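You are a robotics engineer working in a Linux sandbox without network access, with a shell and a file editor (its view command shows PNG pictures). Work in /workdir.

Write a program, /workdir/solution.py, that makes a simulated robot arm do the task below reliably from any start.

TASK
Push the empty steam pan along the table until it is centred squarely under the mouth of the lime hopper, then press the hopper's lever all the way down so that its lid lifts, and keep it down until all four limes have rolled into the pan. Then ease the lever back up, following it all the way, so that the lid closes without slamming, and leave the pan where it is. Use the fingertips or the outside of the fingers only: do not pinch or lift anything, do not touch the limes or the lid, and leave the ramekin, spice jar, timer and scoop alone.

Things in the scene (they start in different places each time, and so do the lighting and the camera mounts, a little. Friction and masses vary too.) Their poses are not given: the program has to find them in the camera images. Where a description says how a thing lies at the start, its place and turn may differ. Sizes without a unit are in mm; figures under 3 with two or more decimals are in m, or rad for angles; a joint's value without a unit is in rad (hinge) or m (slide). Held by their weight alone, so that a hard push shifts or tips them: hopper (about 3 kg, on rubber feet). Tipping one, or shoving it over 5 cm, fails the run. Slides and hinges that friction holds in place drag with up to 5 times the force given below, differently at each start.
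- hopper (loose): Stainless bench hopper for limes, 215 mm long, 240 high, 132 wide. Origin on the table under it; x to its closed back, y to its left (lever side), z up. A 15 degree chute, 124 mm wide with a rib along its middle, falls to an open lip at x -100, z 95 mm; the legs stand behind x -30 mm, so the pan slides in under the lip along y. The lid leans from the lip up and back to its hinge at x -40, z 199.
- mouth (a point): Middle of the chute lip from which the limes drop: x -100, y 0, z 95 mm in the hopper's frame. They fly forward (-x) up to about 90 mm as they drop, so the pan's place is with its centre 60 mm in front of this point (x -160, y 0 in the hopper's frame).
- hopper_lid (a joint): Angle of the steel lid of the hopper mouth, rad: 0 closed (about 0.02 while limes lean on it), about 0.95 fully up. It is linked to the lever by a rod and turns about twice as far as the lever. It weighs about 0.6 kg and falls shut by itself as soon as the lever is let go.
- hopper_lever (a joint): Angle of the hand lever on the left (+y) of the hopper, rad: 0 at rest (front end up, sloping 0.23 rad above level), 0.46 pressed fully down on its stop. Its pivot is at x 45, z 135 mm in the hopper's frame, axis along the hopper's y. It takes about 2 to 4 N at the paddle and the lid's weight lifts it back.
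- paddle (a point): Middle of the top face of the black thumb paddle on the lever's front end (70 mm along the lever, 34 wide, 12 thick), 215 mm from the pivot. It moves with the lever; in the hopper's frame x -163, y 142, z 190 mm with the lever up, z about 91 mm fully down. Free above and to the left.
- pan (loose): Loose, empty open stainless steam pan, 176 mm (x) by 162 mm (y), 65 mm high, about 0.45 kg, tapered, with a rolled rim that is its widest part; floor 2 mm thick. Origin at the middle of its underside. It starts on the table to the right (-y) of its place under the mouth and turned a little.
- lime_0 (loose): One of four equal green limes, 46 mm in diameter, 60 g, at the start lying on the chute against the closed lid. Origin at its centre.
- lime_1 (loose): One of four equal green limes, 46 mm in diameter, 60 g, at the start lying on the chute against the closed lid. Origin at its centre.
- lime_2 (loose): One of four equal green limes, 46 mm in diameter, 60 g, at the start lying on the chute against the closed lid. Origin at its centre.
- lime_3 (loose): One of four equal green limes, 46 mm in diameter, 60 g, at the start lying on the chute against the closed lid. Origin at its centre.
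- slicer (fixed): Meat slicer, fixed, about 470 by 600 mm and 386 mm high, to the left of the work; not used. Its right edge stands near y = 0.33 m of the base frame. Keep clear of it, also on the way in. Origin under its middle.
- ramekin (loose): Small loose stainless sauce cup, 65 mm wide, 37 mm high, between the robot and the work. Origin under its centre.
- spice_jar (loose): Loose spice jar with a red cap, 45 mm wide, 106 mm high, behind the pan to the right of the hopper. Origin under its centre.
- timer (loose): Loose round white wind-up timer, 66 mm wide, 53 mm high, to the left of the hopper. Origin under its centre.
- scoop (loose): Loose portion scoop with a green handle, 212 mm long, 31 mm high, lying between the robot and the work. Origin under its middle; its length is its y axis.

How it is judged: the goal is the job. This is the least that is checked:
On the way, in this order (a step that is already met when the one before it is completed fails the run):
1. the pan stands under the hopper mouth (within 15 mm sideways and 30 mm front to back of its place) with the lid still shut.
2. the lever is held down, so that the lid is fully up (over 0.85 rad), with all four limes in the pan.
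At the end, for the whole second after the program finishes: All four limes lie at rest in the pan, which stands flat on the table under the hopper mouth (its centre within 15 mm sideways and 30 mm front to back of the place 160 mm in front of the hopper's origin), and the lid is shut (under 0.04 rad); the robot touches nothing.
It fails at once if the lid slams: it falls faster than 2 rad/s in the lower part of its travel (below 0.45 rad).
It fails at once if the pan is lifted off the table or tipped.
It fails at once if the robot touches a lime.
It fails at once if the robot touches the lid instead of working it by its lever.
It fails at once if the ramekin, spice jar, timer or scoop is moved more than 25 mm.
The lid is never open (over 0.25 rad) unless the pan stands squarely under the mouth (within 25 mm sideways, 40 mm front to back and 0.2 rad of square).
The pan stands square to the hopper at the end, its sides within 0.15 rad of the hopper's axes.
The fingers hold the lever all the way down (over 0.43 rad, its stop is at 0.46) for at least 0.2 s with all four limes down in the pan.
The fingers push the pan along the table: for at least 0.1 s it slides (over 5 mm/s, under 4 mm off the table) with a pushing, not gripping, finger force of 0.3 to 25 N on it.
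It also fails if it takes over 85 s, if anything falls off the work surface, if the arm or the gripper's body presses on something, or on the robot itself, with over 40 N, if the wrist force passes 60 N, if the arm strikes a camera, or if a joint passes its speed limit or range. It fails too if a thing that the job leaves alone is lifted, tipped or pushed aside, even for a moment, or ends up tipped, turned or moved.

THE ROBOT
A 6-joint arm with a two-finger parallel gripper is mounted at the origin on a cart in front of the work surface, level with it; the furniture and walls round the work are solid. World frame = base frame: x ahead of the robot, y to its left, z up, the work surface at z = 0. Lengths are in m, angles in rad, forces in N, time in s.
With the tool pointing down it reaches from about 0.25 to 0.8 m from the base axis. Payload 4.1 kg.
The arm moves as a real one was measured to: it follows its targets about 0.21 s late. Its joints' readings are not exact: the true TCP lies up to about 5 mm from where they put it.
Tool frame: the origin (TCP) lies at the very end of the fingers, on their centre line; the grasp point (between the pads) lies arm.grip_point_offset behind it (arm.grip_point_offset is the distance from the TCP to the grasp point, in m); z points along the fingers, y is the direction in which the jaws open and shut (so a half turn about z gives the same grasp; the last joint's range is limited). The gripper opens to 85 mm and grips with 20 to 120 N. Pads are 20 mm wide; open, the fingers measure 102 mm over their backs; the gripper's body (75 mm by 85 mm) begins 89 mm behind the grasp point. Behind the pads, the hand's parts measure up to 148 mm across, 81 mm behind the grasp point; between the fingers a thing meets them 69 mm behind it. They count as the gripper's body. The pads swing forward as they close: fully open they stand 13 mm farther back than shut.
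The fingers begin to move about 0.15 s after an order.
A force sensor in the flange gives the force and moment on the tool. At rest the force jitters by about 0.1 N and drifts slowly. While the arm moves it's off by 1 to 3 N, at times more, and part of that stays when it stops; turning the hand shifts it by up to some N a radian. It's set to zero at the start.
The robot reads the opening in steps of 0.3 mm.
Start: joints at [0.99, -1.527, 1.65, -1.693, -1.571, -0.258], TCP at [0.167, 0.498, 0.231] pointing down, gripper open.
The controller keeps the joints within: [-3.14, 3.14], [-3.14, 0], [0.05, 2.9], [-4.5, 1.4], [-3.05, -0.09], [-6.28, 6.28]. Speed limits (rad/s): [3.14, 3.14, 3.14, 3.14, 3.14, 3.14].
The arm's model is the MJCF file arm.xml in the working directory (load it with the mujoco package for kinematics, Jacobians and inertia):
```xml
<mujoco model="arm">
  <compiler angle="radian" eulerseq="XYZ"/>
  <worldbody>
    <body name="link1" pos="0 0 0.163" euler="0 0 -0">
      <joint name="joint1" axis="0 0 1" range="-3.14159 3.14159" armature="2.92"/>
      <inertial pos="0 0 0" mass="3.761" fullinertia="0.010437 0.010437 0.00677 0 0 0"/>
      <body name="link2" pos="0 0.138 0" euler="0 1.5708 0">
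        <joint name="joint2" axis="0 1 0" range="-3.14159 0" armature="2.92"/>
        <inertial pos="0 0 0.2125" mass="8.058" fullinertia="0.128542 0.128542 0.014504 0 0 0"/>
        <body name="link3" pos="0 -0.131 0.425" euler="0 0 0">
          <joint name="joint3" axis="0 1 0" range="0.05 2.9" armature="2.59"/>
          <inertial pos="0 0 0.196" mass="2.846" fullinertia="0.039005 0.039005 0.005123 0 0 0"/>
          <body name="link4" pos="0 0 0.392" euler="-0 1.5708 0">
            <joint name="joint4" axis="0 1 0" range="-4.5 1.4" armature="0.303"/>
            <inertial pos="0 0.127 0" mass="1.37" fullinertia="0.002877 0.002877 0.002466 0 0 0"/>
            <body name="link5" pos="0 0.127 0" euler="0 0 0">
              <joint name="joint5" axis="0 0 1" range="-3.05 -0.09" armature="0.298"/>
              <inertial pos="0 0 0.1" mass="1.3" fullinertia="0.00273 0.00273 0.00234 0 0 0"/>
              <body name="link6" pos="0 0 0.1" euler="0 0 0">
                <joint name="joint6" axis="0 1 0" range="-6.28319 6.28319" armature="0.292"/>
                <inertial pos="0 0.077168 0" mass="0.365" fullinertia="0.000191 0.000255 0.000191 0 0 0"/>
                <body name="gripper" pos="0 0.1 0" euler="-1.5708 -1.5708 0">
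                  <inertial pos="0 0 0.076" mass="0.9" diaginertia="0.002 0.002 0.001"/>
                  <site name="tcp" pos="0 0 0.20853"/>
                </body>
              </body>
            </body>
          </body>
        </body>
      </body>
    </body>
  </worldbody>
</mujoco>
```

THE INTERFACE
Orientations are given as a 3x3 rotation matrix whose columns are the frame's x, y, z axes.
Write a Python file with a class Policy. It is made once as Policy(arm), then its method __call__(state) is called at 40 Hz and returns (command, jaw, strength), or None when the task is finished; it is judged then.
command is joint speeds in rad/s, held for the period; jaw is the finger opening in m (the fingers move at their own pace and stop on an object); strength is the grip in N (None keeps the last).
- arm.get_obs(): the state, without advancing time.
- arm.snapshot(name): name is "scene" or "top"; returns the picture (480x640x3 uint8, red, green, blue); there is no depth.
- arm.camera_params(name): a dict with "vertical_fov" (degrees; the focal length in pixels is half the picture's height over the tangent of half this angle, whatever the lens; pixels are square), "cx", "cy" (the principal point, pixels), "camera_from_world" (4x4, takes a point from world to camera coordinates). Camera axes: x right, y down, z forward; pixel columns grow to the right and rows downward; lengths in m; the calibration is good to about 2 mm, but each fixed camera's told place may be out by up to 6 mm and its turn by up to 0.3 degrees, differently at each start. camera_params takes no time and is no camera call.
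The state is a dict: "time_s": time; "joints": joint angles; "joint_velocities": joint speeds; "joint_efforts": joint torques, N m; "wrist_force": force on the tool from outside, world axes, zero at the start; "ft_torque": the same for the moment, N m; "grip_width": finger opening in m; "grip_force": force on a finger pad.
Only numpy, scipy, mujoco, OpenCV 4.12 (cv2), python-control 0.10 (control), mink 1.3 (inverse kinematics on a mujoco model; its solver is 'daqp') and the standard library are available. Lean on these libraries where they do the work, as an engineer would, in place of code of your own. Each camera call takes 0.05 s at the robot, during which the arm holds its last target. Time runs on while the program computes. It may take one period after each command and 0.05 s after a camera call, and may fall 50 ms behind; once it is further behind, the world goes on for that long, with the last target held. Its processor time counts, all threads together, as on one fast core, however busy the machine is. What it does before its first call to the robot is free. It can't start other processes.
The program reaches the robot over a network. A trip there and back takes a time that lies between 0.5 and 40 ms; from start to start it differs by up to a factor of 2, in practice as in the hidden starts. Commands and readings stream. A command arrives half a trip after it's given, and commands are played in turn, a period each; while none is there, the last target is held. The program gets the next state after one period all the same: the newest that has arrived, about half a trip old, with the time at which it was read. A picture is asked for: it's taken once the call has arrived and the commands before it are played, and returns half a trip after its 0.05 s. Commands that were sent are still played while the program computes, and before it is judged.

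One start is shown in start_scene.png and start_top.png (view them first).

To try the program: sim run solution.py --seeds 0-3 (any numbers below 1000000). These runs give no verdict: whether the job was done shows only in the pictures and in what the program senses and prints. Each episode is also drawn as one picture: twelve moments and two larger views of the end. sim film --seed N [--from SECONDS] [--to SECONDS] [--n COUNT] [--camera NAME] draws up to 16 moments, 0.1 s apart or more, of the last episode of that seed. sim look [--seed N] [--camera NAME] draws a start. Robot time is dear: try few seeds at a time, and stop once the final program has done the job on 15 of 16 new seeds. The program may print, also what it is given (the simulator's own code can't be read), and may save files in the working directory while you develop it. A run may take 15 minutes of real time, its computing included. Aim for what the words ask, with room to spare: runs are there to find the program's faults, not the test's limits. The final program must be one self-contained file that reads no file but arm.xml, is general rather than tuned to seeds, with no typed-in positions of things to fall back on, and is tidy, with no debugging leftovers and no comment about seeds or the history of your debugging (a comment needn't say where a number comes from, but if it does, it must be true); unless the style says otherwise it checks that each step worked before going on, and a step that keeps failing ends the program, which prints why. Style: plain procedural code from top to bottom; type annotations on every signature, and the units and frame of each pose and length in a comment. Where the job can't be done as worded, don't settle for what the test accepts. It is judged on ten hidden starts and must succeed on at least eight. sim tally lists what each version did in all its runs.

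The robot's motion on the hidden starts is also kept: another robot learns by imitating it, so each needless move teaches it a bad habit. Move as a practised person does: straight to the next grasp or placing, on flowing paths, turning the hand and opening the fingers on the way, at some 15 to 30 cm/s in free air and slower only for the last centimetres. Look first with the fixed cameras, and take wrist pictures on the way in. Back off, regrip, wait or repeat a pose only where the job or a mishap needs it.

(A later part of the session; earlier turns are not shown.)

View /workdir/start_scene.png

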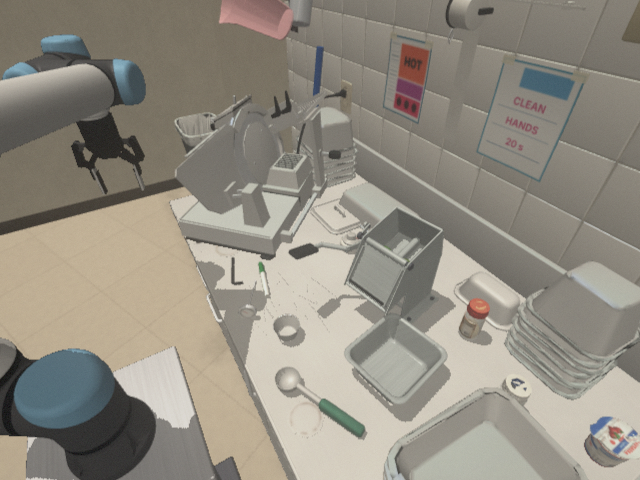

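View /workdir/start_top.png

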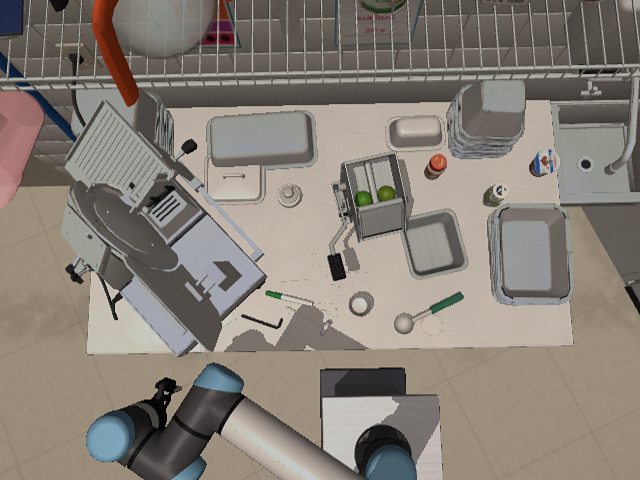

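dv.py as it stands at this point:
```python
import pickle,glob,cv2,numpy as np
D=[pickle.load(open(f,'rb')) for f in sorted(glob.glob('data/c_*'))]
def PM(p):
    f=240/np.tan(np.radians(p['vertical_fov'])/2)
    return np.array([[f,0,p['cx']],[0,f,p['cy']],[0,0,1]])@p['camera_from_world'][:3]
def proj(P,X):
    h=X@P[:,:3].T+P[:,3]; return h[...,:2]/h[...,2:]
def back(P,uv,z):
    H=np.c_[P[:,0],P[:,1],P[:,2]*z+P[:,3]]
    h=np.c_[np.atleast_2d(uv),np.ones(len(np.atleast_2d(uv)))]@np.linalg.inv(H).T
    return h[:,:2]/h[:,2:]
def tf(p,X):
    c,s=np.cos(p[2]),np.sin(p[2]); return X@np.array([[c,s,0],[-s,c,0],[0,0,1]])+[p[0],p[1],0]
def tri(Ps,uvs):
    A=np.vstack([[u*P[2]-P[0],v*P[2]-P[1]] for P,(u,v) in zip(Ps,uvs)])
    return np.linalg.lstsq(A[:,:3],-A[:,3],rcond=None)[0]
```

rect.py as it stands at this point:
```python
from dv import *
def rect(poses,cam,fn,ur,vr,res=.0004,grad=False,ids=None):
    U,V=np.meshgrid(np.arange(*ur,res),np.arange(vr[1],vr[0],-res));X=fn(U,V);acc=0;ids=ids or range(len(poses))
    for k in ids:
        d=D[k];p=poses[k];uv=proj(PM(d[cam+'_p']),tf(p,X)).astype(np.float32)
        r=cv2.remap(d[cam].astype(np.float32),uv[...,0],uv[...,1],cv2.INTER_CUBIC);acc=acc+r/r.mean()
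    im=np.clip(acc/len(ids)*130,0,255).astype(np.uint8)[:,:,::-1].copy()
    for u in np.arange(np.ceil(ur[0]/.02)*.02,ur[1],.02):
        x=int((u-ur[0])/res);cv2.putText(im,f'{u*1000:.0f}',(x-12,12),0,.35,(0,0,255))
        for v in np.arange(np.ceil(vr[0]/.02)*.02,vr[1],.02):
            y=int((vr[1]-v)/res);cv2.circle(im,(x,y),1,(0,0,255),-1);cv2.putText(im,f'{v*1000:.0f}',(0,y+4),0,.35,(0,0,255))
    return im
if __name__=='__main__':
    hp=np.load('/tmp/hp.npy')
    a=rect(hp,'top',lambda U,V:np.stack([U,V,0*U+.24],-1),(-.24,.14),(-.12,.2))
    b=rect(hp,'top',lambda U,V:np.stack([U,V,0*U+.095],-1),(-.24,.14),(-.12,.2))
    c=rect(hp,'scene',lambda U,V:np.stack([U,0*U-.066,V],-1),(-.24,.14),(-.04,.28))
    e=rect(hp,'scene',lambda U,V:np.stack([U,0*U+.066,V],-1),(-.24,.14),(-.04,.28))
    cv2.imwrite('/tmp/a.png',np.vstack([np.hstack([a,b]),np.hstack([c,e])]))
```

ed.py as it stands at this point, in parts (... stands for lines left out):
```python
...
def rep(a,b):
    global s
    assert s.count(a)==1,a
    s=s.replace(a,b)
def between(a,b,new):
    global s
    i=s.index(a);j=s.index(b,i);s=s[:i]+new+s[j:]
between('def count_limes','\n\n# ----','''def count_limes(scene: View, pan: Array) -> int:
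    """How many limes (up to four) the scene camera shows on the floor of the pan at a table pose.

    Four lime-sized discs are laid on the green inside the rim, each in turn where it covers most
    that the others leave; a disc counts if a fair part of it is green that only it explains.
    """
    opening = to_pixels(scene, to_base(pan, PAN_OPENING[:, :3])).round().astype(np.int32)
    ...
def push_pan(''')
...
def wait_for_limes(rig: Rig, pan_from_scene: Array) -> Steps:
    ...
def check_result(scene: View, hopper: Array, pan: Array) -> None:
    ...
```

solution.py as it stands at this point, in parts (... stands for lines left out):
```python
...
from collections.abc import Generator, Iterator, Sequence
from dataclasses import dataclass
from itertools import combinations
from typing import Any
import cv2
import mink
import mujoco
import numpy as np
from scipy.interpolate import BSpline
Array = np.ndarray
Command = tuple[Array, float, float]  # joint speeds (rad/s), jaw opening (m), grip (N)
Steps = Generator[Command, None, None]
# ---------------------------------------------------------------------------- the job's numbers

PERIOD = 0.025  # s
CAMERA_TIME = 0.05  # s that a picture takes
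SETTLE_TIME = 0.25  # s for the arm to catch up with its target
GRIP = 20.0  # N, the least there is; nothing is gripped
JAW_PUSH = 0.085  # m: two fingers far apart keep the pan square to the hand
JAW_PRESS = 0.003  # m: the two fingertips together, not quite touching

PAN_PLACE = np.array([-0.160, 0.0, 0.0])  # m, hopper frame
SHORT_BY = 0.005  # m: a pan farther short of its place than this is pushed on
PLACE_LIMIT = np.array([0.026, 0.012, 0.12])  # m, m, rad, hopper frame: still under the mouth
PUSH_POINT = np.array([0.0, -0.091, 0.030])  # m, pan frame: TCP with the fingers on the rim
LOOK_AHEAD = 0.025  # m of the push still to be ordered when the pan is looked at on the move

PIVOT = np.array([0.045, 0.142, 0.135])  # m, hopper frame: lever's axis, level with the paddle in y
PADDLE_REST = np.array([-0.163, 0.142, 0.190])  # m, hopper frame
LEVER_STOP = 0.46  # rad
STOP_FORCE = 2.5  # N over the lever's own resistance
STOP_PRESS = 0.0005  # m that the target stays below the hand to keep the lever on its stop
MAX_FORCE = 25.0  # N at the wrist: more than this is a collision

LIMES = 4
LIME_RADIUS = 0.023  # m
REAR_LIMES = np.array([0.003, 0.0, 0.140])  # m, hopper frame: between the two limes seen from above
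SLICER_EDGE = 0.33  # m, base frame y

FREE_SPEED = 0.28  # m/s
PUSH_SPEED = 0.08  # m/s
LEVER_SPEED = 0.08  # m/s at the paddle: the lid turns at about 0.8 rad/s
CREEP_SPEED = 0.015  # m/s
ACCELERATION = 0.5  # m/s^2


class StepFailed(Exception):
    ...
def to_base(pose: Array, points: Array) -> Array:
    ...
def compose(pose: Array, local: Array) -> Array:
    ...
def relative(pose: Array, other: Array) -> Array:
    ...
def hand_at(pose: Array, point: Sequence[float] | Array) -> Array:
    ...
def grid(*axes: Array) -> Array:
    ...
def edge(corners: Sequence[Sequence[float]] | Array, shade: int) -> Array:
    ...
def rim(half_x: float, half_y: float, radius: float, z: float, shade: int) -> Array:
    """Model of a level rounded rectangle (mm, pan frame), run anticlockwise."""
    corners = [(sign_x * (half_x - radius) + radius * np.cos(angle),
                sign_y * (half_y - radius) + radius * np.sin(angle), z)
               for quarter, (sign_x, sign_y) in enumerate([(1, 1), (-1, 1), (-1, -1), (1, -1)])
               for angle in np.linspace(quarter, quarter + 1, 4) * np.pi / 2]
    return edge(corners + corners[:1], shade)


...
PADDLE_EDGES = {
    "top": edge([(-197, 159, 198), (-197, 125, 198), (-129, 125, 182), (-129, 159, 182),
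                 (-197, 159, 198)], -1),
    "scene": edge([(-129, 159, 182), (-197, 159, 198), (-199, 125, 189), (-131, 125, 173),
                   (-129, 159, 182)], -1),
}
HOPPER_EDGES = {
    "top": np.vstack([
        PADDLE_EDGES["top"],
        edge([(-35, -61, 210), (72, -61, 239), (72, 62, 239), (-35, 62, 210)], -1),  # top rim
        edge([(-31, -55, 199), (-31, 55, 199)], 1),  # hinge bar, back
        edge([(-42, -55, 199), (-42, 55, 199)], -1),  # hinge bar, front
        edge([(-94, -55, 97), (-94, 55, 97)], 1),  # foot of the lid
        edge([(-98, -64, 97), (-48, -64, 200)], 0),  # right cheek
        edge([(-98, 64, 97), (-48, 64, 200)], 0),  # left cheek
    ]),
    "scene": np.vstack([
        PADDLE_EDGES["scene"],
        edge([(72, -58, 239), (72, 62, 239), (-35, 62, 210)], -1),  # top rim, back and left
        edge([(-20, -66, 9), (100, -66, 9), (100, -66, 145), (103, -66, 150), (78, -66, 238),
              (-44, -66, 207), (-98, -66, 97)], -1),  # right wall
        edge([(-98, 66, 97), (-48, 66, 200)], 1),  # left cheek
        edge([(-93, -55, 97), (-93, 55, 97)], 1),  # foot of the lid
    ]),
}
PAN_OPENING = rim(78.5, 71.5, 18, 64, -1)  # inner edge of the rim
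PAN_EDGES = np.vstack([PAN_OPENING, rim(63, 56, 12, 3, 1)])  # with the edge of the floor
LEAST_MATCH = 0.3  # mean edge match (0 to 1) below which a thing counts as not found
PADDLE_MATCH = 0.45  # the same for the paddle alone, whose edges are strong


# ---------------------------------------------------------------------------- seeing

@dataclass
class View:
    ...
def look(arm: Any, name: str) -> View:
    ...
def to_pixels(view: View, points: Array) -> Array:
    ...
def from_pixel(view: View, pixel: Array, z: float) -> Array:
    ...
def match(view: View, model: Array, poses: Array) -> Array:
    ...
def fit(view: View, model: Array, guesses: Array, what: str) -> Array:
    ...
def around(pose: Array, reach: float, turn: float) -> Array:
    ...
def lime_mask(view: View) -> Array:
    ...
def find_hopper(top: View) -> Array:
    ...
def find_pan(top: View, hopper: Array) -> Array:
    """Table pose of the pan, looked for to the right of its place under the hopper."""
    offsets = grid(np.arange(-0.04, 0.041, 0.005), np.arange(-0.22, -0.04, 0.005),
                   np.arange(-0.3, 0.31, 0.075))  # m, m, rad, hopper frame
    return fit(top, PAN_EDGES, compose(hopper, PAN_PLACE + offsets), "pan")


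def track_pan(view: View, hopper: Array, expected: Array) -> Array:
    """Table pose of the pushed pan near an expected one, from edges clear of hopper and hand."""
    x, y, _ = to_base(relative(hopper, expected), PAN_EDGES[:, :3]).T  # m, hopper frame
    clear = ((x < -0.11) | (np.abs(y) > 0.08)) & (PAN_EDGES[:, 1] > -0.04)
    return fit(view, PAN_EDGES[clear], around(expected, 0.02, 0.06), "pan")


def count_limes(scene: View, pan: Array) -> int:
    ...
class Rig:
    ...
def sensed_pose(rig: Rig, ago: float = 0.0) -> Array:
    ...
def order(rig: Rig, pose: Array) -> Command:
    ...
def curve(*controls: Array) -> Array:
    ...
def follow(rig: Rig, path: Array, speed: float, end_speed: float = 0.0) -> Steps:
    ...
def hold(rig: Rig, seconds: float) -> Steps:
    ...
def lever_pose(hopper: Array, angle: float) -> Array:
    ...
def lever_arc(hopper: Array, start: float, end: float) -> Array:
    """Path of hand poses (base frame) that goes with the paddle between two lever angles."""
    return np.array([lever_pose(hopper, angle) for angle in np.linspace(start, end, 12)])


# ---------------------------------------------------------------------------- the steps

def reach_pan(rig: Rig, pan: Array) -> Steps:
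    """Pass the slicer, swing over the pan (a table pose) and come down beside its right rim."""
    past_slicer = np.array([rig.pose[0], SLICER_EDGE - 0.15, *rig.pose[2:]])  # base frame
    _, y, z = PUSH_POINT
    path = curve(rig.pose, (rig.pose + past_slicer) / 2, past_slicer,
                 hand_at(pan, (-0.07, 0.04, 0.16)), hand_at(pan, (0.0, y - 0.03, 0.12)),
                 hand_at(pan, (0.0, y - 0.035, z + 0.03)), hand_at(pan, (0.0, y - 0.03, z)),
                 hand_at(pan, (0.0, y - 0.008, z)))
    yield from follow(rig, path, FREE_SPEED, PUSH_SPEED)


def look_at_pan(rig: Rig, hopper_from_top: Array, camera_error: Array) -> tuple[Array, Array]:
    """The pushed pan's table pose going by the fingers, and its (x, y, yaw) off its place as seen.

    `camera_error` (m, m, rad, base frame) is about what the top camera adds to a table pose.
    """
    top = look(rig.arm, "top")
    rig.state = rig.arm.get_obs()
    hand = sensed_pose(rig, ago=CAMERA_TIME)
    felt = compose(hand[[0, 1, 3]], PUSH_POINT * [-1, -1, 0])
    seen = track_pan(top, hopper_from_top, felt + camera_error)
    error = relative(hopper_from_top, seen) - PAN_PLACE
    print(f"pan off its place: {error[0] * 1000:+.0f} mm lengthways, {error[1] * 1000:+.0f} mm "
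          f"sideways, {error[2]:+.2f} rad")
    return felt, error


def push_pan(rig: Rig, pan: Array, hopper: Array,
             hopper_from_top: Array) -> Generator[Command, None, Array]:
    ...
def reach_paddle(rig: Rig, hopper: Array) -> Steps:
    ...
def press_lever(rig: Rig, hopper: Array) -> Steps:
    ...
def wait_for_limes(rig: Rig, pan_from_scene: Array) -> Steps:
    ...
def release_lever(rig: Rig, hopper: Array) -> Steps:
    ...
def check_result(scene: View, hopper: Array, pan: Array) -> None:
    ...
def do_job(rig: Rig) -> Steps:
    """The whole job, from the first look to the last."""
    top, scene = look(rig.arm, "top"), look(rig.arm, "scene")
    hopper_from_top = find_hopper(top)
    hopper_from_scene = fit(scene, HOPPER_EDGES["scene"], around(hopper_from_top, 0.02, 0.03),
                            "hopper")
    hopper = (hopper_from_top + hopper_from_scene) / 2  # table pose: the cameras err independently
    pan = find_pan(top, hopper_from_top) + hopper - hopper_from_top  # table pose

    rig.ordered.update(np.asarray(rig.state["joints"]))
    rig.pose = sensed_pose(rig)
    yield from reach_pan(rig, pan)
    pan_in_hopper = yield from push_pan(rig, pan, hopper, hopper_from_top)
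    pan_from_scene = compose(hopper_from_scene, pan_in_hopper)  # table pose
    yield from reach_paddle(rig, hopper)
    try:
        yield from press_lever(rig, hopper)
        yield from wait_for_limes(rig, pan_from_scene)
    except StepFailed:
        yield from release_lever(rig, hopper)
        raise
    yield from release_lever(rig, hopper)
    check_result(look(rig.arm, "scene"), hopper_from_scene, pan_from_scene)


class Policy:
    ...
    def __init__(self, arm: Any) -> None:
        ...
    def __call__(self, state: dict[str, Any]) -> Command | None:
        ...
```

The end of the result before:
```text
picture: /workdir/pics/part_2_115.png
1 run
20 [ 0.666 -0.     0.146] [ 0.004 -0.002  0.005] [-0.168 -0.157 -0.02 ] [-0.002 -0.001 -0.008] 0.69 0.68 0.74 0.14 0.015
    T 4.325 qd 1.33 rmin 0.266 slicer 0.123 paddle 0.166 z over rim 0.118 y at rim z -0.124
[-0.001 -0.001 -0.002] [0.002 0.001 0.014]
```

```bash
cd /workdir; cat > st.py <<'E'
from dv import *
from rect import rect
Z=np.zeros((len(D),3));ims=[]
for cam in('top','scene'):
    ims.append(np.hstack([rect(Z,cam,lambda U,V:np.stack([U,V,0*U+z],-1),(.32,.74),(-.56,-.2),res=.0007) for z in (.08,.11,.14)]))
cv2.imwrite('/tmp/a.png',np.vstack(ims))
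d=D[20];cv2.imwrite('/tmp/b.png',np.hstack([cv2.resize(d['top'][160:340,400:600,::-1],None,fx=4,fy=4,interpolation=2),cv2.resize(d['scene'][300:480,350:630,::-1],None,fx=4,fy=4,interpolation=2)]))
E
python st.py
```

View /tmp/a.png

View /tmp/b.png

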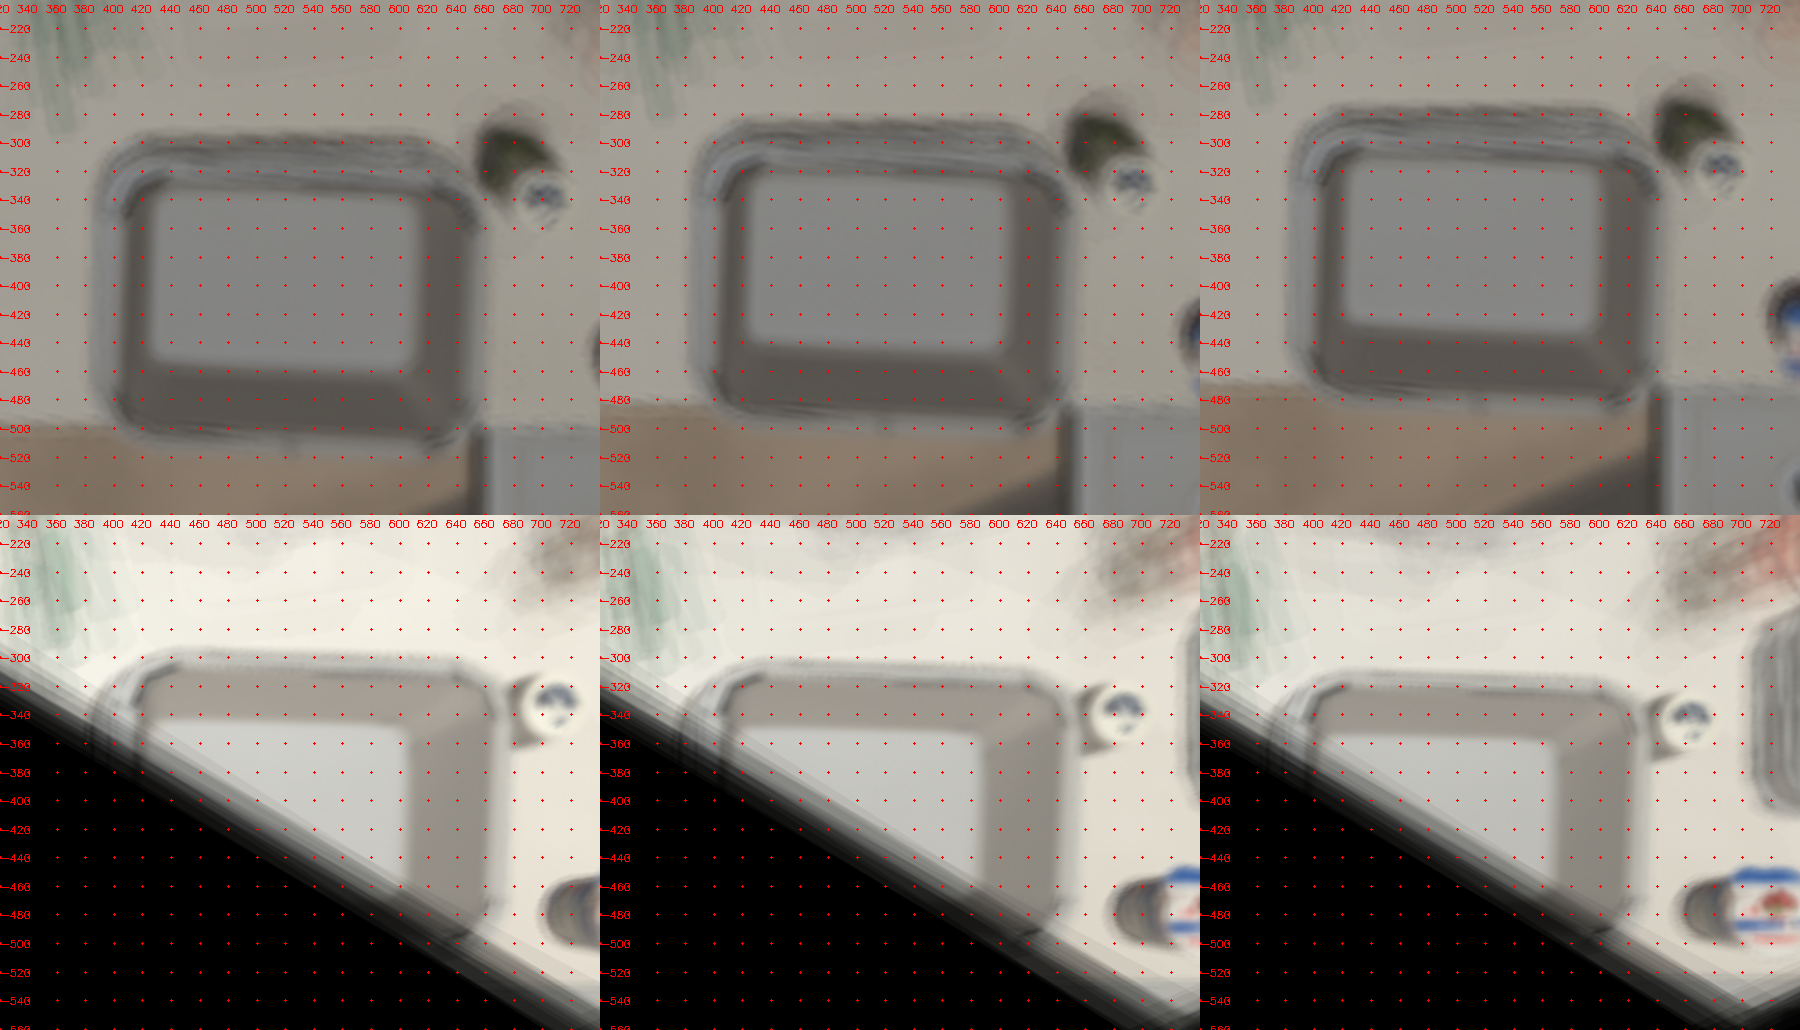

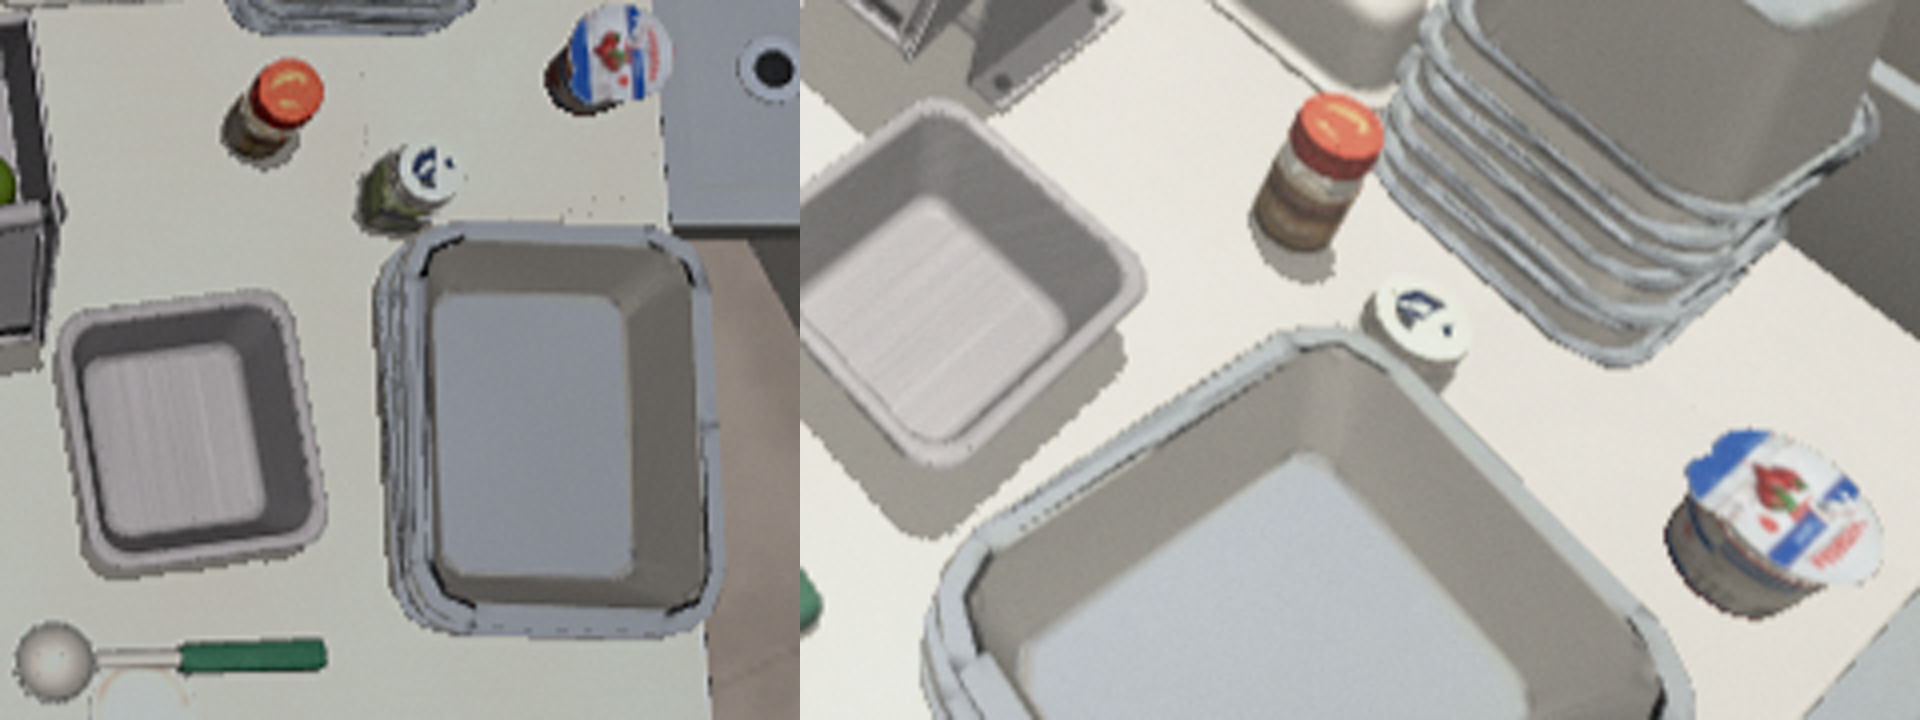

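```bash
cd /workdir; cat > jar.py <<'E'
from dv import *
import solution as S,time
np.set_printoptions(precision=3,suppress=True,linewidth=160)
class A:
    def __init__(s,d):s.d=d
    def snapshot(s,n):return s.d[n]
    def camera_params(s,n):return s.d[n+'_p']
M=S.rim(115,86,22,115,-1);R=[];SP=[]
for k,d in enumerate(D):
    top=S.look(A(d),'top');h=S.find_hopper(top);p=S.find_pan(top,h)
    hsv=cv2.cvtColor(d['top'],cv2.COLOR_RGB2HSV);m=((hsv[...,0]<12)&(hsv[...,1]>110)&(hsv[...,2]>120)).astype(np.uint8);m[:110]=0;m[:,:380]=0;m[:,520:]=0
    n,l,st,c=cv2.connectedComponentsWithStats(cv2.morphologyEx(m,cv2.MORPH_CLOSE,np.ones((5,5))));j=S.from_pixel(top,c[1+st[1:,4].argmax()],.1)
    g=np.r_[p[:2],0]+S.grid(np.arange(-.1,.101,.006),np.arange(-.52,-.16,.006),np.array([-.05,0,.05]))
    t=time.time();s=S.fit(top,M,g,'');t=time.time()-t;SP.append(s)
    print(k,'hop',h,'pan',p[:2],'jar',j,'jar in pan',S.relative(p,np.r_[j,0])[:2],'stack',s,S.match(top,M,s[None]),round(t,2))
from rect import rect
cv2.imwrite('/tmp/a.png',np.hstack([rect(SP,c,lambda U,V:np.stack([U,V,0*U+.115],-1),(-.16,.16),(-.13,.15),res=.0004) for c in('top','scene')]))
E
python jar.py; time sim look --seed 200 --camera top; ls pics | grep look
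```

View /tmp/a.png

```text
0 hop [0.705 0.06  0.214] pan [ 0.577 -0.105] jar [ 0.768 -0.196] jar in pan [ 0.17  -0.126] stack [ 0.517 -0.392 -0.048] [0.48] 0.11
1 hop [ 0.708  0.069 -0.292] pan [0.537 0.021] jar [ 0.775 -0.178] jar in pan [ 0.275 -0.145] stack [ 0.518 -0.403 -0.03 ] [0.352] 0.09
2 hop [ 0.674 -0.021 -0.253] pan [ 0.496 -0.089] jar [ 0.797 -0.179] jar in pan [0.312 0.028] stack [ 0.525 -0.401 -0.043] [0.41] 0.09
3 hop [0.687 0.046 0.019] pan [ 0.524 -0.091] jar [ 0.764 -0.22 ] jar in pan [ 0.251 -0.109] stack [ 0.522 -0.408 -0.033] [0.424] 0.1
4 hop [ 0.706  0.006 -0.257] pan [ 0.522 -0.087] jar [ 0.765 -0.167] jar in pan [0.256 0.009] stack [ 0.513 -0.397 -0.053] [0.434] 0.12
5 hop [ 0.689  0.086 -0.147] pan [ 0.504 -0.025] jar [ 0.768 -0.207] jar in pan [ 0.304 -0.103] stack [ 0.519 -0.399 -0.055] [0.467] 0.11
6 hop [ 0.663  0.072 -0.092] pan [ 0.507 -0.033] jar [ 0.757 -0.157] jar in pan [ 0.264 -0.088] stack [ 0.525 -0.404 -0.065] [0.359] 0.13
7 hop [ 0.705  0.134 -0.171] pan [0.528 0.065] jar [ 0.765 -0.181] jar in pan [ 0.252 -0.23 ] stack [ 0.526 -0.4   -0.048] [0.446] 0.12
8 hop [0.69  0.08  0.133] pan [ 0.561 -0.073] jar [ 0.736 -0.218] jar in pan [ 0.16  -0.162] stack [ 0.52  -0.403 -0.05 ] [0.404] 0.11
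9 hop [0.694 0.057 0.123] pan [ 0.555 -0.057] jar [ 0.801 -0.159] jar in pan [ 0.212 -0.159] stack [ 0.528 -0.398 -0.068] [0.44] 0.08
10 hop [ 0.725  0.013 -0.221] pan [ 0.538 -0.104] jar [ 0.76 -0.19] jar in pan [ 0.23  -0.062] stack [ 0.52  -0.397 -0.048] [0.449] 0.08
11 hop [ 0.671  0.039 -0.28 ] pan [ 0.486 -0.006] jar [ 0.786 -0.182] jar in pan [ 0.344 -0.047] stack [ 0.514 -0.402 -0.035] [0.387] 0.09
12 hop [ 0.666  0.083 -0.212] pan [0.499 0.022] jar [ 0.753 -0.219] jar in pan [ 0.29  -0.196] stack [ 0.52  -0.396 -0.065] [0.469] 0.1
13 hop [ 0.726  0.102 -0.159] pan [0.546 0.036] jar [ 0.799 -0.172] jar in pan [ 0.303 -0.123] stack [ 0.525 -0.4   -0.053] [0.402] 0.13
14 hop [0.703 0.033 0.172] pan [ 0.574 -0.116] jar [ 0.776 -0.212] jar in pan [ 0.173 -0.143] stack [ 0.517 -0.395 -0.028] [0.434] 0.12
15 hop [ 0.709  0.121 -0.274] pan [0.518 0.016] jar [ 0.778 -0.198] jar in pan [ 0.313 -0.123] stack [ 0.522 -0.397 -0.058] [0.414] 0.13
16 hop [ 0.662 -0.007 -0.103] pan [ 0.486 -0.125] jar [ 0.77  -0.169] jar in pan [ 0.286 -0.028] stack [ 0.516 -0.397 -0.06 ] [0.42] 0.12
17 hop [ 0.659  0.057 -0.11 ] pan [ 0.488 -0.09 ] jar [ 0.749 -0.236] jar in pan [ 0.261 -0.146] stack [ 0.52  -0.406 -0.058] [0.414] 0.12
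18 hop [ 0.651  0.03  -0.256] pan [ 0.479 -0.051] jar [ 0.788 -0.207] jar in pan [ 0.335 -0.086] stack [ 0.523 -0.393 -0.05 ] [0.468] 0.12
19 hop [ 0.664  0.035 -0.259] pan [ 0.479 -0.03 ] jar [ 0.763 -0.147] jar in pan [ 0.304 -0.043] stack [ 0.525 -0.393 -0.003] [0.473] 0.12
20 hop [ 0.666 -0.     0.146] pan [ 0.522 -0.18 ] jar [ 0.746 -0.247] jar in pan [ 0.213 -0.095] stack [ 0.518 -0.402 -0.068] [0.406] 0.13
picture: /workdir/pics/look_2.png
look_1.png
look_2.png

real	0m9.056s
user	0m0.084s
sys	0m0.022s
```

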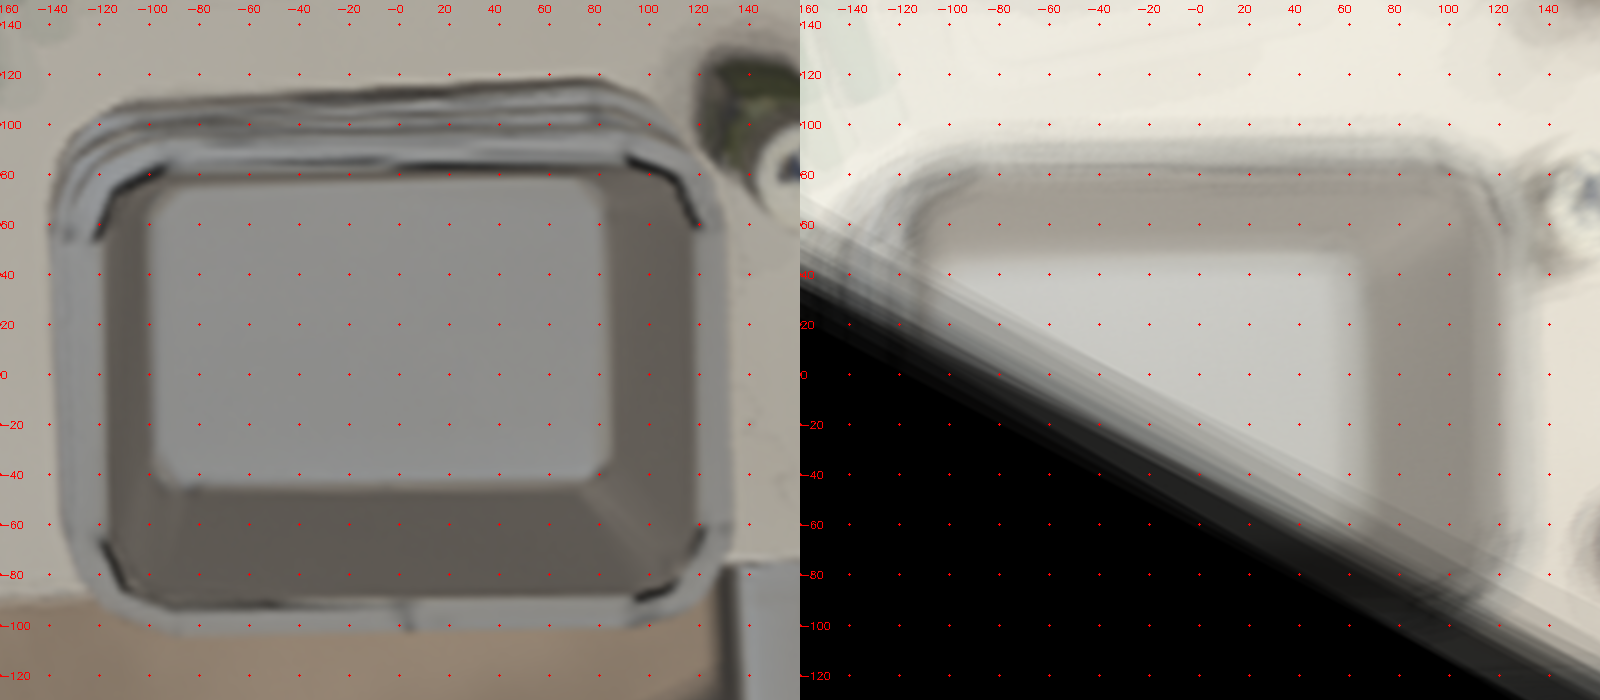

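```bash
cd /workdir; cp solution.py v3.py; cat > ed3.py <<'E'
exec(open('ed.py').read().split("between('def count_limes'")[0])
rep('''LOOK_AHEAD =''','''DROP_Y = -0.121  # m, pan frame: where the fingers come down before the push
NUDGE_POINT = np.array([0.0, 0.056, 0.042])  # m, pan frame: TCP with a finger on the left wall
LOOK_AHEAD =''')
rep('''SLICER_EDGE = 0.33  # m, base frame y
''','''SLICER_EDGE = 0.33  # m, base frame y
STACK_HALF_WIDTH = 0.103  # m, of the stack of large pans to the right of the work
FINGER_ROOM = 0.028  # m kept between that stack and the line of the open fingers
''')
rep('JAW_PRESS = 0.003  # m: the','JAW_SHUT = 0.003  # m: the');rep('JAW_PRESS','JAW_SHUT')
rep('(mm, pan frame), run anti',"(mm, the thing's frame), run anti")
rep('LEAST_MATCH = 0.3','STACK_EDGES = np.vstack([rim(118, 87.5, 32, 115, -1), rim(94, 62, 14, 72, 1)])  # its top pan, alike\nLEAST_MATCH = 0.3')
rep('def track_pan(','''def find_stack(top: View, pan: Array) -> Array:
    """Table pose of the stack of large pans, looked for to the right of the pan (a table pose)."""
    offsets = grid(np.arange(-0.1, 0.101, 0.007), np.arange(-0.56, -0.16, 0.007), np.zeros(1))  # m
    return fit(top, STACK_EDGES, pan * [1, 1, 0] + offsets, "stack of large pans")


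def room_lacking(pan: Array, stack: Array) -> float:
    """How far (m) the pan must move from the stack for the fingers to fit between (table poses)."""
    knuckles = np.array([[-0.07, DROP_Y, 0.0], [0.07, DROP_Y, 0.0]])  # m, pan frame
    return STACK_HALF_WIDTH + FINGER_ROOM - to_base(relative(stack, pan), knuckles)[:, 1].min()


def track_pan(''')
between('def reach_pan','def look_at_pan','''def way_in(start: Array) -> list[Array]:
    """Control poses that lead from the start's hand pose past the slicer (base frame)."""
    past_slicer = np.array([start[0], SLICER_EDGE - 0.15, *start[2:]])
    return [start, (start + past_slicer) / 2, past_slicer]


def nudge_pan(rig: Rig, pan: Array, hopper: Array,
              distance: float) -> Generator[Command, None, Array]:
    """Move the pan some way (m) towards its place from inside; returns where it should now be.

    The back of a finger pushes the left wall, the hand's narrow side to the hopper. The hand then
    crosses over to above the right rim. Pan, hopper and the result are table poses.
    """
    way = (compose(hopper, PAN_PLACE) - pan) * [1, 1, 0]
    moved = pan + way * distance / np.linalg.norm(way)
    turn = np.array([0.0, 0.0, 0.0, hopper[2] - pan[2] - np.pi / 2])
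    _, y, z = NUDGE_POINT

    rig.jaw = JAW_SHUT
    dip = [(-0.07, 0.09, 0.16), (0.0, y - 0.03, 0.12), (0.0, y - 0.035, z + 0.02),
           (0.0, y - 0.03, z), (0.0, y - 0.008, z)]  # m, pan frame
    path = curve(*way_in(rig.pose), *[hand_at(pan, point) + turn for point in dip])
    yield from follow(rig, path, FREE_SPEED, PUSH_SPEED)
    path = curve(rig.pose, hand_at(pan, NUDGE_POINT) + turn, hand_at(moved, NUDGE_POINT) + turn)
    yield from follow(rig, path, PUSH_SPEED)

    path = curve(rig.pose, hand_at(moved, (0.0, y - 0.02, z)) + turn,
                 hand_at(moved, (-0.015, y - 0.03, 0.11)) + turn,
                 hand_at(moved, (-0.04, -0.04, 0.14)) + turn / 2,
                 hand_at(moved, (-0.01, DROP_Y, 0.13)), hand_at(moved, (0.0, DROP_Y, 0.10)))
    for command in follow(rig, path, 0.7 * FREE_SPEED):
        if rig.pose[2] > 0.08:
            rig.jaw = JAW_PUSH
        yield command
    return moved


def reach_pan(rig: Rig, lead: list[Array], pan: Array) -> Steps:
    """By the control poses `lead` (base frame), come down right of the pan (a table pose)."""
    _, y, z = PUSH_POINT
    path = curve(*lead, hand_at(pan, (0.0, DROP_Y, z + 0.03)), hand_at(pan, (0.0, DROP_Y, z)),
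                 hand_at(pan, (0.0, y - 0.008, z)))
    yield from follow(rig, path, FREE_SPEED, PUSH_SPEED)


''')
between('    pan = find_pan(top, hopper_from_top) +','    pan_in_hopper =','''    top_error = hopper_from_top - hopper  # about what the top camera adds to a table pose
    pan = find_pan(top, hopper_from_top) - top_error  # table pose
    stack = find_stack(top, pan) - top_error * [1, 1, 0]  # table pose

    rig.ordered.update(np.asarray(rig.state["joints"]))
    rig.pose = sensed_pose(rig)
    if room_lacking(pan, stack) > 0:
        print("no room for the fingers right of the pan: nudging it out from inside")
        pan = yield from nudge_pan(rig, pan, hopper, room_lacking(pan, stack) + 0.02)
        yield from hold(rig, SETTLE_TIME / 2)
        pan = track_pan(look(rig.arm, "top"), hopper_from_top, pan + top_error) - top_error
        if room_lacking(pan, stack) > 0:
            raise StepFailed("the pan is still too near the stack of large pans")
        lead = [rig.pose]
    else:
        lead = [*way_in(rig.pose), hand_at(pan, (-0.07, 0.04, 0.16)),
                hand_at(pan, (0.0, DROP_Y, 0.12))]
    yield from reach_pan(rig, lead, pan)
''')
rep('around(expected, 0.02, 0.06)','around(expected, 0.02, 0.09)')
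open('solution.py','w').write(s)
E
python ed3.py; awk 'length>100' solution.py; cat > off2.py <<'E'
from dv import *
import solution as S,time
np.set_printoptions(precision=3,suppress=True,linewidth=160)
class A:
    def __init__(s,d):s.d=d
    def snapshot(s,n):return s.d[n]
    def camera_params(s,n):return s.d[n+'_p']
if __name__=='__main__':
  for k,d in enumerate(D):
    top=S.look(A(d),'top');h=S.find_hopper(top);p=S.find_pan(top,h);t=time.time();s=S.find_stack(top,p)
    print(k,s,S.match(top,S.STACK_EDGES,s[None]),round(time.time()-t,2),'lack',round(S.room_lacking(p,s),3))
  for h,rel in(([.666,0,.146],[-.168,-.157,-.02]),([.66,-.025,.22],[-.145,-.165,.15]),([.72,-.025,.22],[-.145,-.10,-.15])):
    h=np.array(h);p=S.compose(h,np.array(rel));lack=S.room_lacking(p,s)
    r=S.Policy(None).rig;r.state=d['st'];r.ordered.update(d['st']['joints']);r.pose=S.sensed_pose(r)
    L=[(r.pose,c[0]) for c in S.nudge_pan(r,p,h,lack+.02)];X=np.array([l[0] for l in L])
    # hand outline against the hopper front
    cl=9
    for x in X:
        pts=np.array([[a*.074,b*.02,.095] for a in(-1,1) for b in(-1,1)]+[[a*.043,b*.038,.108] for a in(-1,1) for b in(-1,1)])
        w=S.to_base(S.relative(h,x[[0,1,3]]),pts+[0,0,x[2]]);dx=(-.103+np.clip(w[:,2]-.095,0,.11)*.48)-w[:,0];dy=np.abs(w[:,1])-.066
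        cl=min(cl,np.maximum(dx,dy).min())
    print(round(lack,3),len(L)/40,np.abs([l[1] for l in L]).max(0),'hopper clearance',round(cl,3))
E
python off2.py
cat > scan.py <<'E'
import subprocess,sys
from off2 import *
for seed in range(int(sys.argv[1]),int(sys.argv[2])):
    f=subprocess.run(f'sim look --seed {seed} --camera top',shell=True,capture_output=True,text=True).stdout.split()[-1]
    d=dict(D[0]);d['top']=cv2.imread(f)[:,:,::-1].copy()
    try:
        top=S.look(A(d),'top');h=S.find_hopper(top);p=S.find_pan(top,h);s=S.find_stack(top,p)
        print(seed,'lack',round(S.room_lacking(p,s),3),h,S.relative(h,p),[S.match(top,M,x[None])[0].round(2).item() for M,x in((S.HOPPER_EDGES['top'],h),(S.PAN_EDGES,p),(S.STACK_EDGES,s))],flush=True)
    except S.StepFailed as e:print(seed,e,f)
E
python scan.py 200 260
```

```text
0 [ 0.516 -0.391 -0.045] [0.585] 0.03 lack -0.024
1 [ 0.522 -0.402 -0.035] [0.506] 0.03 lack -0.161
2 [ 0.525 -0.401 -0.037] [0.537] 0.03 lack -0.042
3 [ 0.522 -0.407 -0.03 ] [0.576] 0.03 lack -0.061
4 [ 0.512 -0.397 -0.043] [0.526] 0.02 lack -0.043
5 [ 0.518 -0.4   -0.03 ] [0.565] 0.03 lack -0.109
6 [ 0.523 -0.404 -0.048] [0.476] 0.02 lack -0.112
7 [ 0.524 -0.401 -0.027] [0.568] 0.03 lack -0.211
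8 [ 0.519 -0.404 -0.04 ] [0.528] 0.02 lack -0.072
9 [ 0.526 -0.399 -0.032] [0.554] 0.03 lack -0.076
10 [ 0.518 -0.398 -0.01 ] [0.569] 0.02 lack -0.036
11 [ 0.512 -0.402 -0.025] [0.508] 0.03 lack -0.126
12 [ 0.518 -0.396 -0.042] [0.584] 0.02 lack -0.157
13 [ 0.524 -0.4   -0.043] [0.553] 0.03 lack -0.171
14 [ 0.521 -0.395 -0.043] [0.571] 0.03 lack -0.014
15 [ 0.52  -0.397 -0.037] [0.515] 0.03 lack -0.146
16 [ 0.514 -0.397 -0.04 ] [0.536] 0.02 lack -0.017
17 [ 0.518 -0.407 -0.04 ] [0.546] 0.03 lack -0.06
18 [ 0.521 -0.394 -0.01 ] [0.571] 0.02 lack -0.079
19 [ 0.525 -0.393 -0.015] [0.592] 0.03 lack -0.098
20 [ 0.517 -0.404 -0.028] [0.524] 0.02 lack 0.037
0.037 6.575 [1.119 0.663 0.553 0.47  0.    2.223] hopper clearance 0.049
0.083 7.325 [1.137 0.679 0.553 0.48  0.    2.37 ] hopper clearance 0.036
0.007 6.3 [1.049 0.656 0.552 0.41  0.    2.046] hopper clearance 0.023
200 lack -0.141 [ 0.66   0.1   -0.248] [-0.156 -0.123 -0.022] [0.74, 0.75, 0.54]
201 lack -0.066 [0.662 0.082 0.117] [-0.157 -0.121 -0.012] [0.58, 0.65, 0.49]
202 lack 0.033 [ 0.619 -0.006  0.053] [-0.161 -0.128  0.12 ] [0.65, 0.69, 0.61]
203 lack -0.117 [ 0.648  0.059 -0.198] [-0.163 -0.099 -0.012] [0.66, 0.58, 0.54]
204 lack -0.123 [ 0.659  0.108 -0.191] [-0.171 -0.149 -0.057] [0.73, 0.67, 0.57]
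205 lack -0.081 [ 0.665  0.054 -0.199] [-0.161 -0.157 -0.122] [0.67, 0.58, 0.44]
206 lack -0.013 [ 0.648  0.029 -0.144] [-0.145 -0.152  0.13 ] [0.53, 0.52, 0.53]
207 lack -0.105 [0.635 0.086 0.018] [-0.152 -0.13  -0.06 ] [0.67, 0.6, 0.59]
208 lack -0.134 [ 0.677  0.101 -0.025] [-0.144 -0.102  0.145] [0.63, 0.63, 0.58]
209 lack -0.112 [ 0.618  0.014 -0.362] [-0.17  -0.113  0.078] [0.65, 0.68, 0.56]
210 lack -0.043 [0.656 0.05  0.043] [-0.169 -0.118 -0.01 ] [0.66, 0.72, 0.56]
211 lack -0.109 [0.668 0.076 0.028] [-0.16  -0.086  0.038] [0.55, 0.48, 0.54]
212 lack -0.025 [0.698 0.046 0.108] [-0.164 -0.154  0.05 ] [0.57, 0.6, 0.63]
213 lack -0.143 [ 0.687  0.076 -0.097] [-0.16  -0.104 -0.132] [0.67, 0.71, 0.53]
214 lack -0.1 [0.616 0.073 0.194] [-0.161 -0.102 -0.122] [0.57, 0.69, 0.55]
215 lack -0.033 [0.679 0.015 0.061] [-0.154 -0.095  0.065] [0.69, 0.68, 0.61]
216 lack -0.158 [ 0.66   0.091 -0.007] [-0.151 -0.094 -0.017] [0.67, 0.67, 0.6]
217 lack -0.143 [0.658 0.13  0.048] [-0.157 -0.093  0.058] [0.68, 0.69, 0.56]
218 lack -0.067 [0.704 0.079 0.049] [-0.166 -0.144 -0.115] [0.68, 0.54, 0.54]
219 lack -0.04 [0.649 0.058 0.223] [-0.16  -0.099 -0.085] [0.54, 0.66, 0.51]
220 lack -0.049 [0.661 0.055 0.206] [-0.16  -0.105  0.143] [0.59, 0.59, 0.56]
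221 lack -0.078 [0.64  0.065 0.079] [-0.16  -0.093 -0.082] [0.52, 0.62, 0.54]
222 lack -0.05 [0.647 0.107 0.164] [-0.148 -0.156  0.018] [0.56, 0.65, 0.54]
223 lack -0.075 [ 0.644  0.062 -0.119] [-0.154 -0.149  0.038] [0.59, 0.54, 0.59]
224 lack -0.047 [ 0.636 -0.027 -0.242] [-0.153 -0.121  0.12 ] [0.61, 0.64, 0.54]
225 lack -0.102 [ 0.662  0.029 -0.179] [-0.156 -0.097  0.068] [0.66, 0.72, 0.56]
226 lack -0.04 [0.688 0.057 0.139] [-0.154 -0.156 -0.135] [0.53, 0.66, 0.58]
227 lack -0.079 [ 0.661  0.079 -0.096] [-0.15  -0.137  0.15 ] [0.63, 0.61, 0.5]
228 lack -0.086 [ 0.636  0.043 -0.168] [-0.153 -0.143  0.138] [0.7, 0.7, 0.58]
229 lack -0.119 [ 0.665  0.088 -0.133] [-0.157 -0.135 -0.035] [0.64, 0.59, 0.54]
230 lack -0.007 [0.657 0.013 0.233] [-0.159 -0.095  0.118] [0.67, 0.71, 0.62]
231 lack -0.135 [ 0.652  0.131 -0.084] [-0.156 -0.132 -0.09 ] [0.6, 0.58, 0.6]
232 lack -0.08 [ 0.652  0.058 -0.182] [-0.159 -0.143 -0.035] [0.69, 0.74, 0.54]
233 lack -0.136 [ 0.64   0.072 -0.05 ] [-0.169 -0.113 -0.032] [0.69, 0.59, 0.52]
234 lack -0.145 [ 0.659  0.101 -0.138] [-0.159 -0.111 -0.09 ] [0.64, 0.54, 0.49]
235 lack 0.012 [ 0.632  0.015 -0.043] [-0.149 -0.158 -0.047] [0.58, 0.66, 0.55]
236 lack -0.043 [0.658 0.042 0.113] [-0.158 -0.116  0.033] [0.61, 0.71, 0.59]
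237 lack -0.02 [0.667 0.068 0.111] [-0.152 -0.159 -0.057] [0.61, 0.67, 0.52]
238 lack -0.11 [ 0.632  0.1   -0.001] [-0.153 -0.116 -0.032] [0.68, 0.67, 0.54]
239 lack 0.033 [ 0.632 -0.025 -0.12 ] [-0.148 -0.146 -0.112] [0.64, 0.74, 0.58]
240 lack 0.046 [ 0.684 -0.06  -0.066] [-0.157 -0.163  0.075] [0.69, 0.7, 0.59]
241 lack -0.045 [ 0.633  0.026 -0.083] [-0.165 -0.121  0.005] [0.61, 0.61, 0.55]
242 lack -0.129 [ 0.672  0.084 -0.221] [-0.151 -0.139  0.043] [0.62, 0.73, 0.61]
243 lack -0.055 [0.653 0.089 0.185] [-0.162 -0.133  0.073] [0.61, 0.7, 0.55]
244 lack -0.023 [0.65  0.037 0.026] [-0.162 -0.158 -0.097] [0.59, 0.69, 0.6]
245 lack -0.072 [0.636 0.07  0.019] [-0.148 -0.138 -0.12 ] [0.59, 0.66, 0.52]
246 lack -0.034 [0.634 0.052 0.076] [-0.153 -0.151  0.143] [0.65, 0.72, 0.57]
247 lack -0.004 [ 0.626  0.011 -0.017] [-0.159 -0.14   0.093] [0.63, 0.63, 0.58]
248 lack -0.004 [0.637 0.041 0.128] [-0.154 -0.136  0.013] [0.54, 0.49, 0.52]
249 lack -0.18 [ 0.664  0.108 -0.295] [-0.146 -0.094 -0.035] [0.55, 0.59, 0.59]
250 lack -0.062 [0.703 0.055 0.168] [-0.148 -0.107  0.008] [0.63, 0.67, 0.61]
251 lack -0.096 [ 0.646  0.074 -0.113] [-0.157 -0.147 -0.102] [0.73, 0.76, 0.57]
252 lack -0.028 [ 0.643  0.006 -0.013] [-0.16  -0.123 -0.067] [0.7, 0.76, 0.58]
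253 lack -0.11 [0.676 0.082 0.061] [-0.171 -0.113 -0.05 ] [0.66, 0.71, 0.52]
254 lack -0.081 [ 0.629  0.032 -0.212] [-0.158 -0.133  0.083] [0.66, 0.71, 0.57]
255 lack -0.106 [ 0.689  0.095 -0.003] [-0.155 -0.113  0.135] [0.67, 0.72, 0.6]
256 lack -0.128 [ 0.671  0.132 -0.053] [-0.167 -0.139  0.153] [0.67, 0.7, 0.54]
257 lack -0.039 [0.646 0.08  0.2  ] [-0.148 -0.132  0.058] [0.57, 0.35, 0.48]
258 lack -0.172 [ 0.668  0.096 -0.277] [-0.155 -0.095  0.018] [0.55, 0.48, 0.47]
259 lack -0.075 [0.661 0.033 0.074] [-0.161 -0.103  0.043] [0.65, 0.69, 0.59]
```

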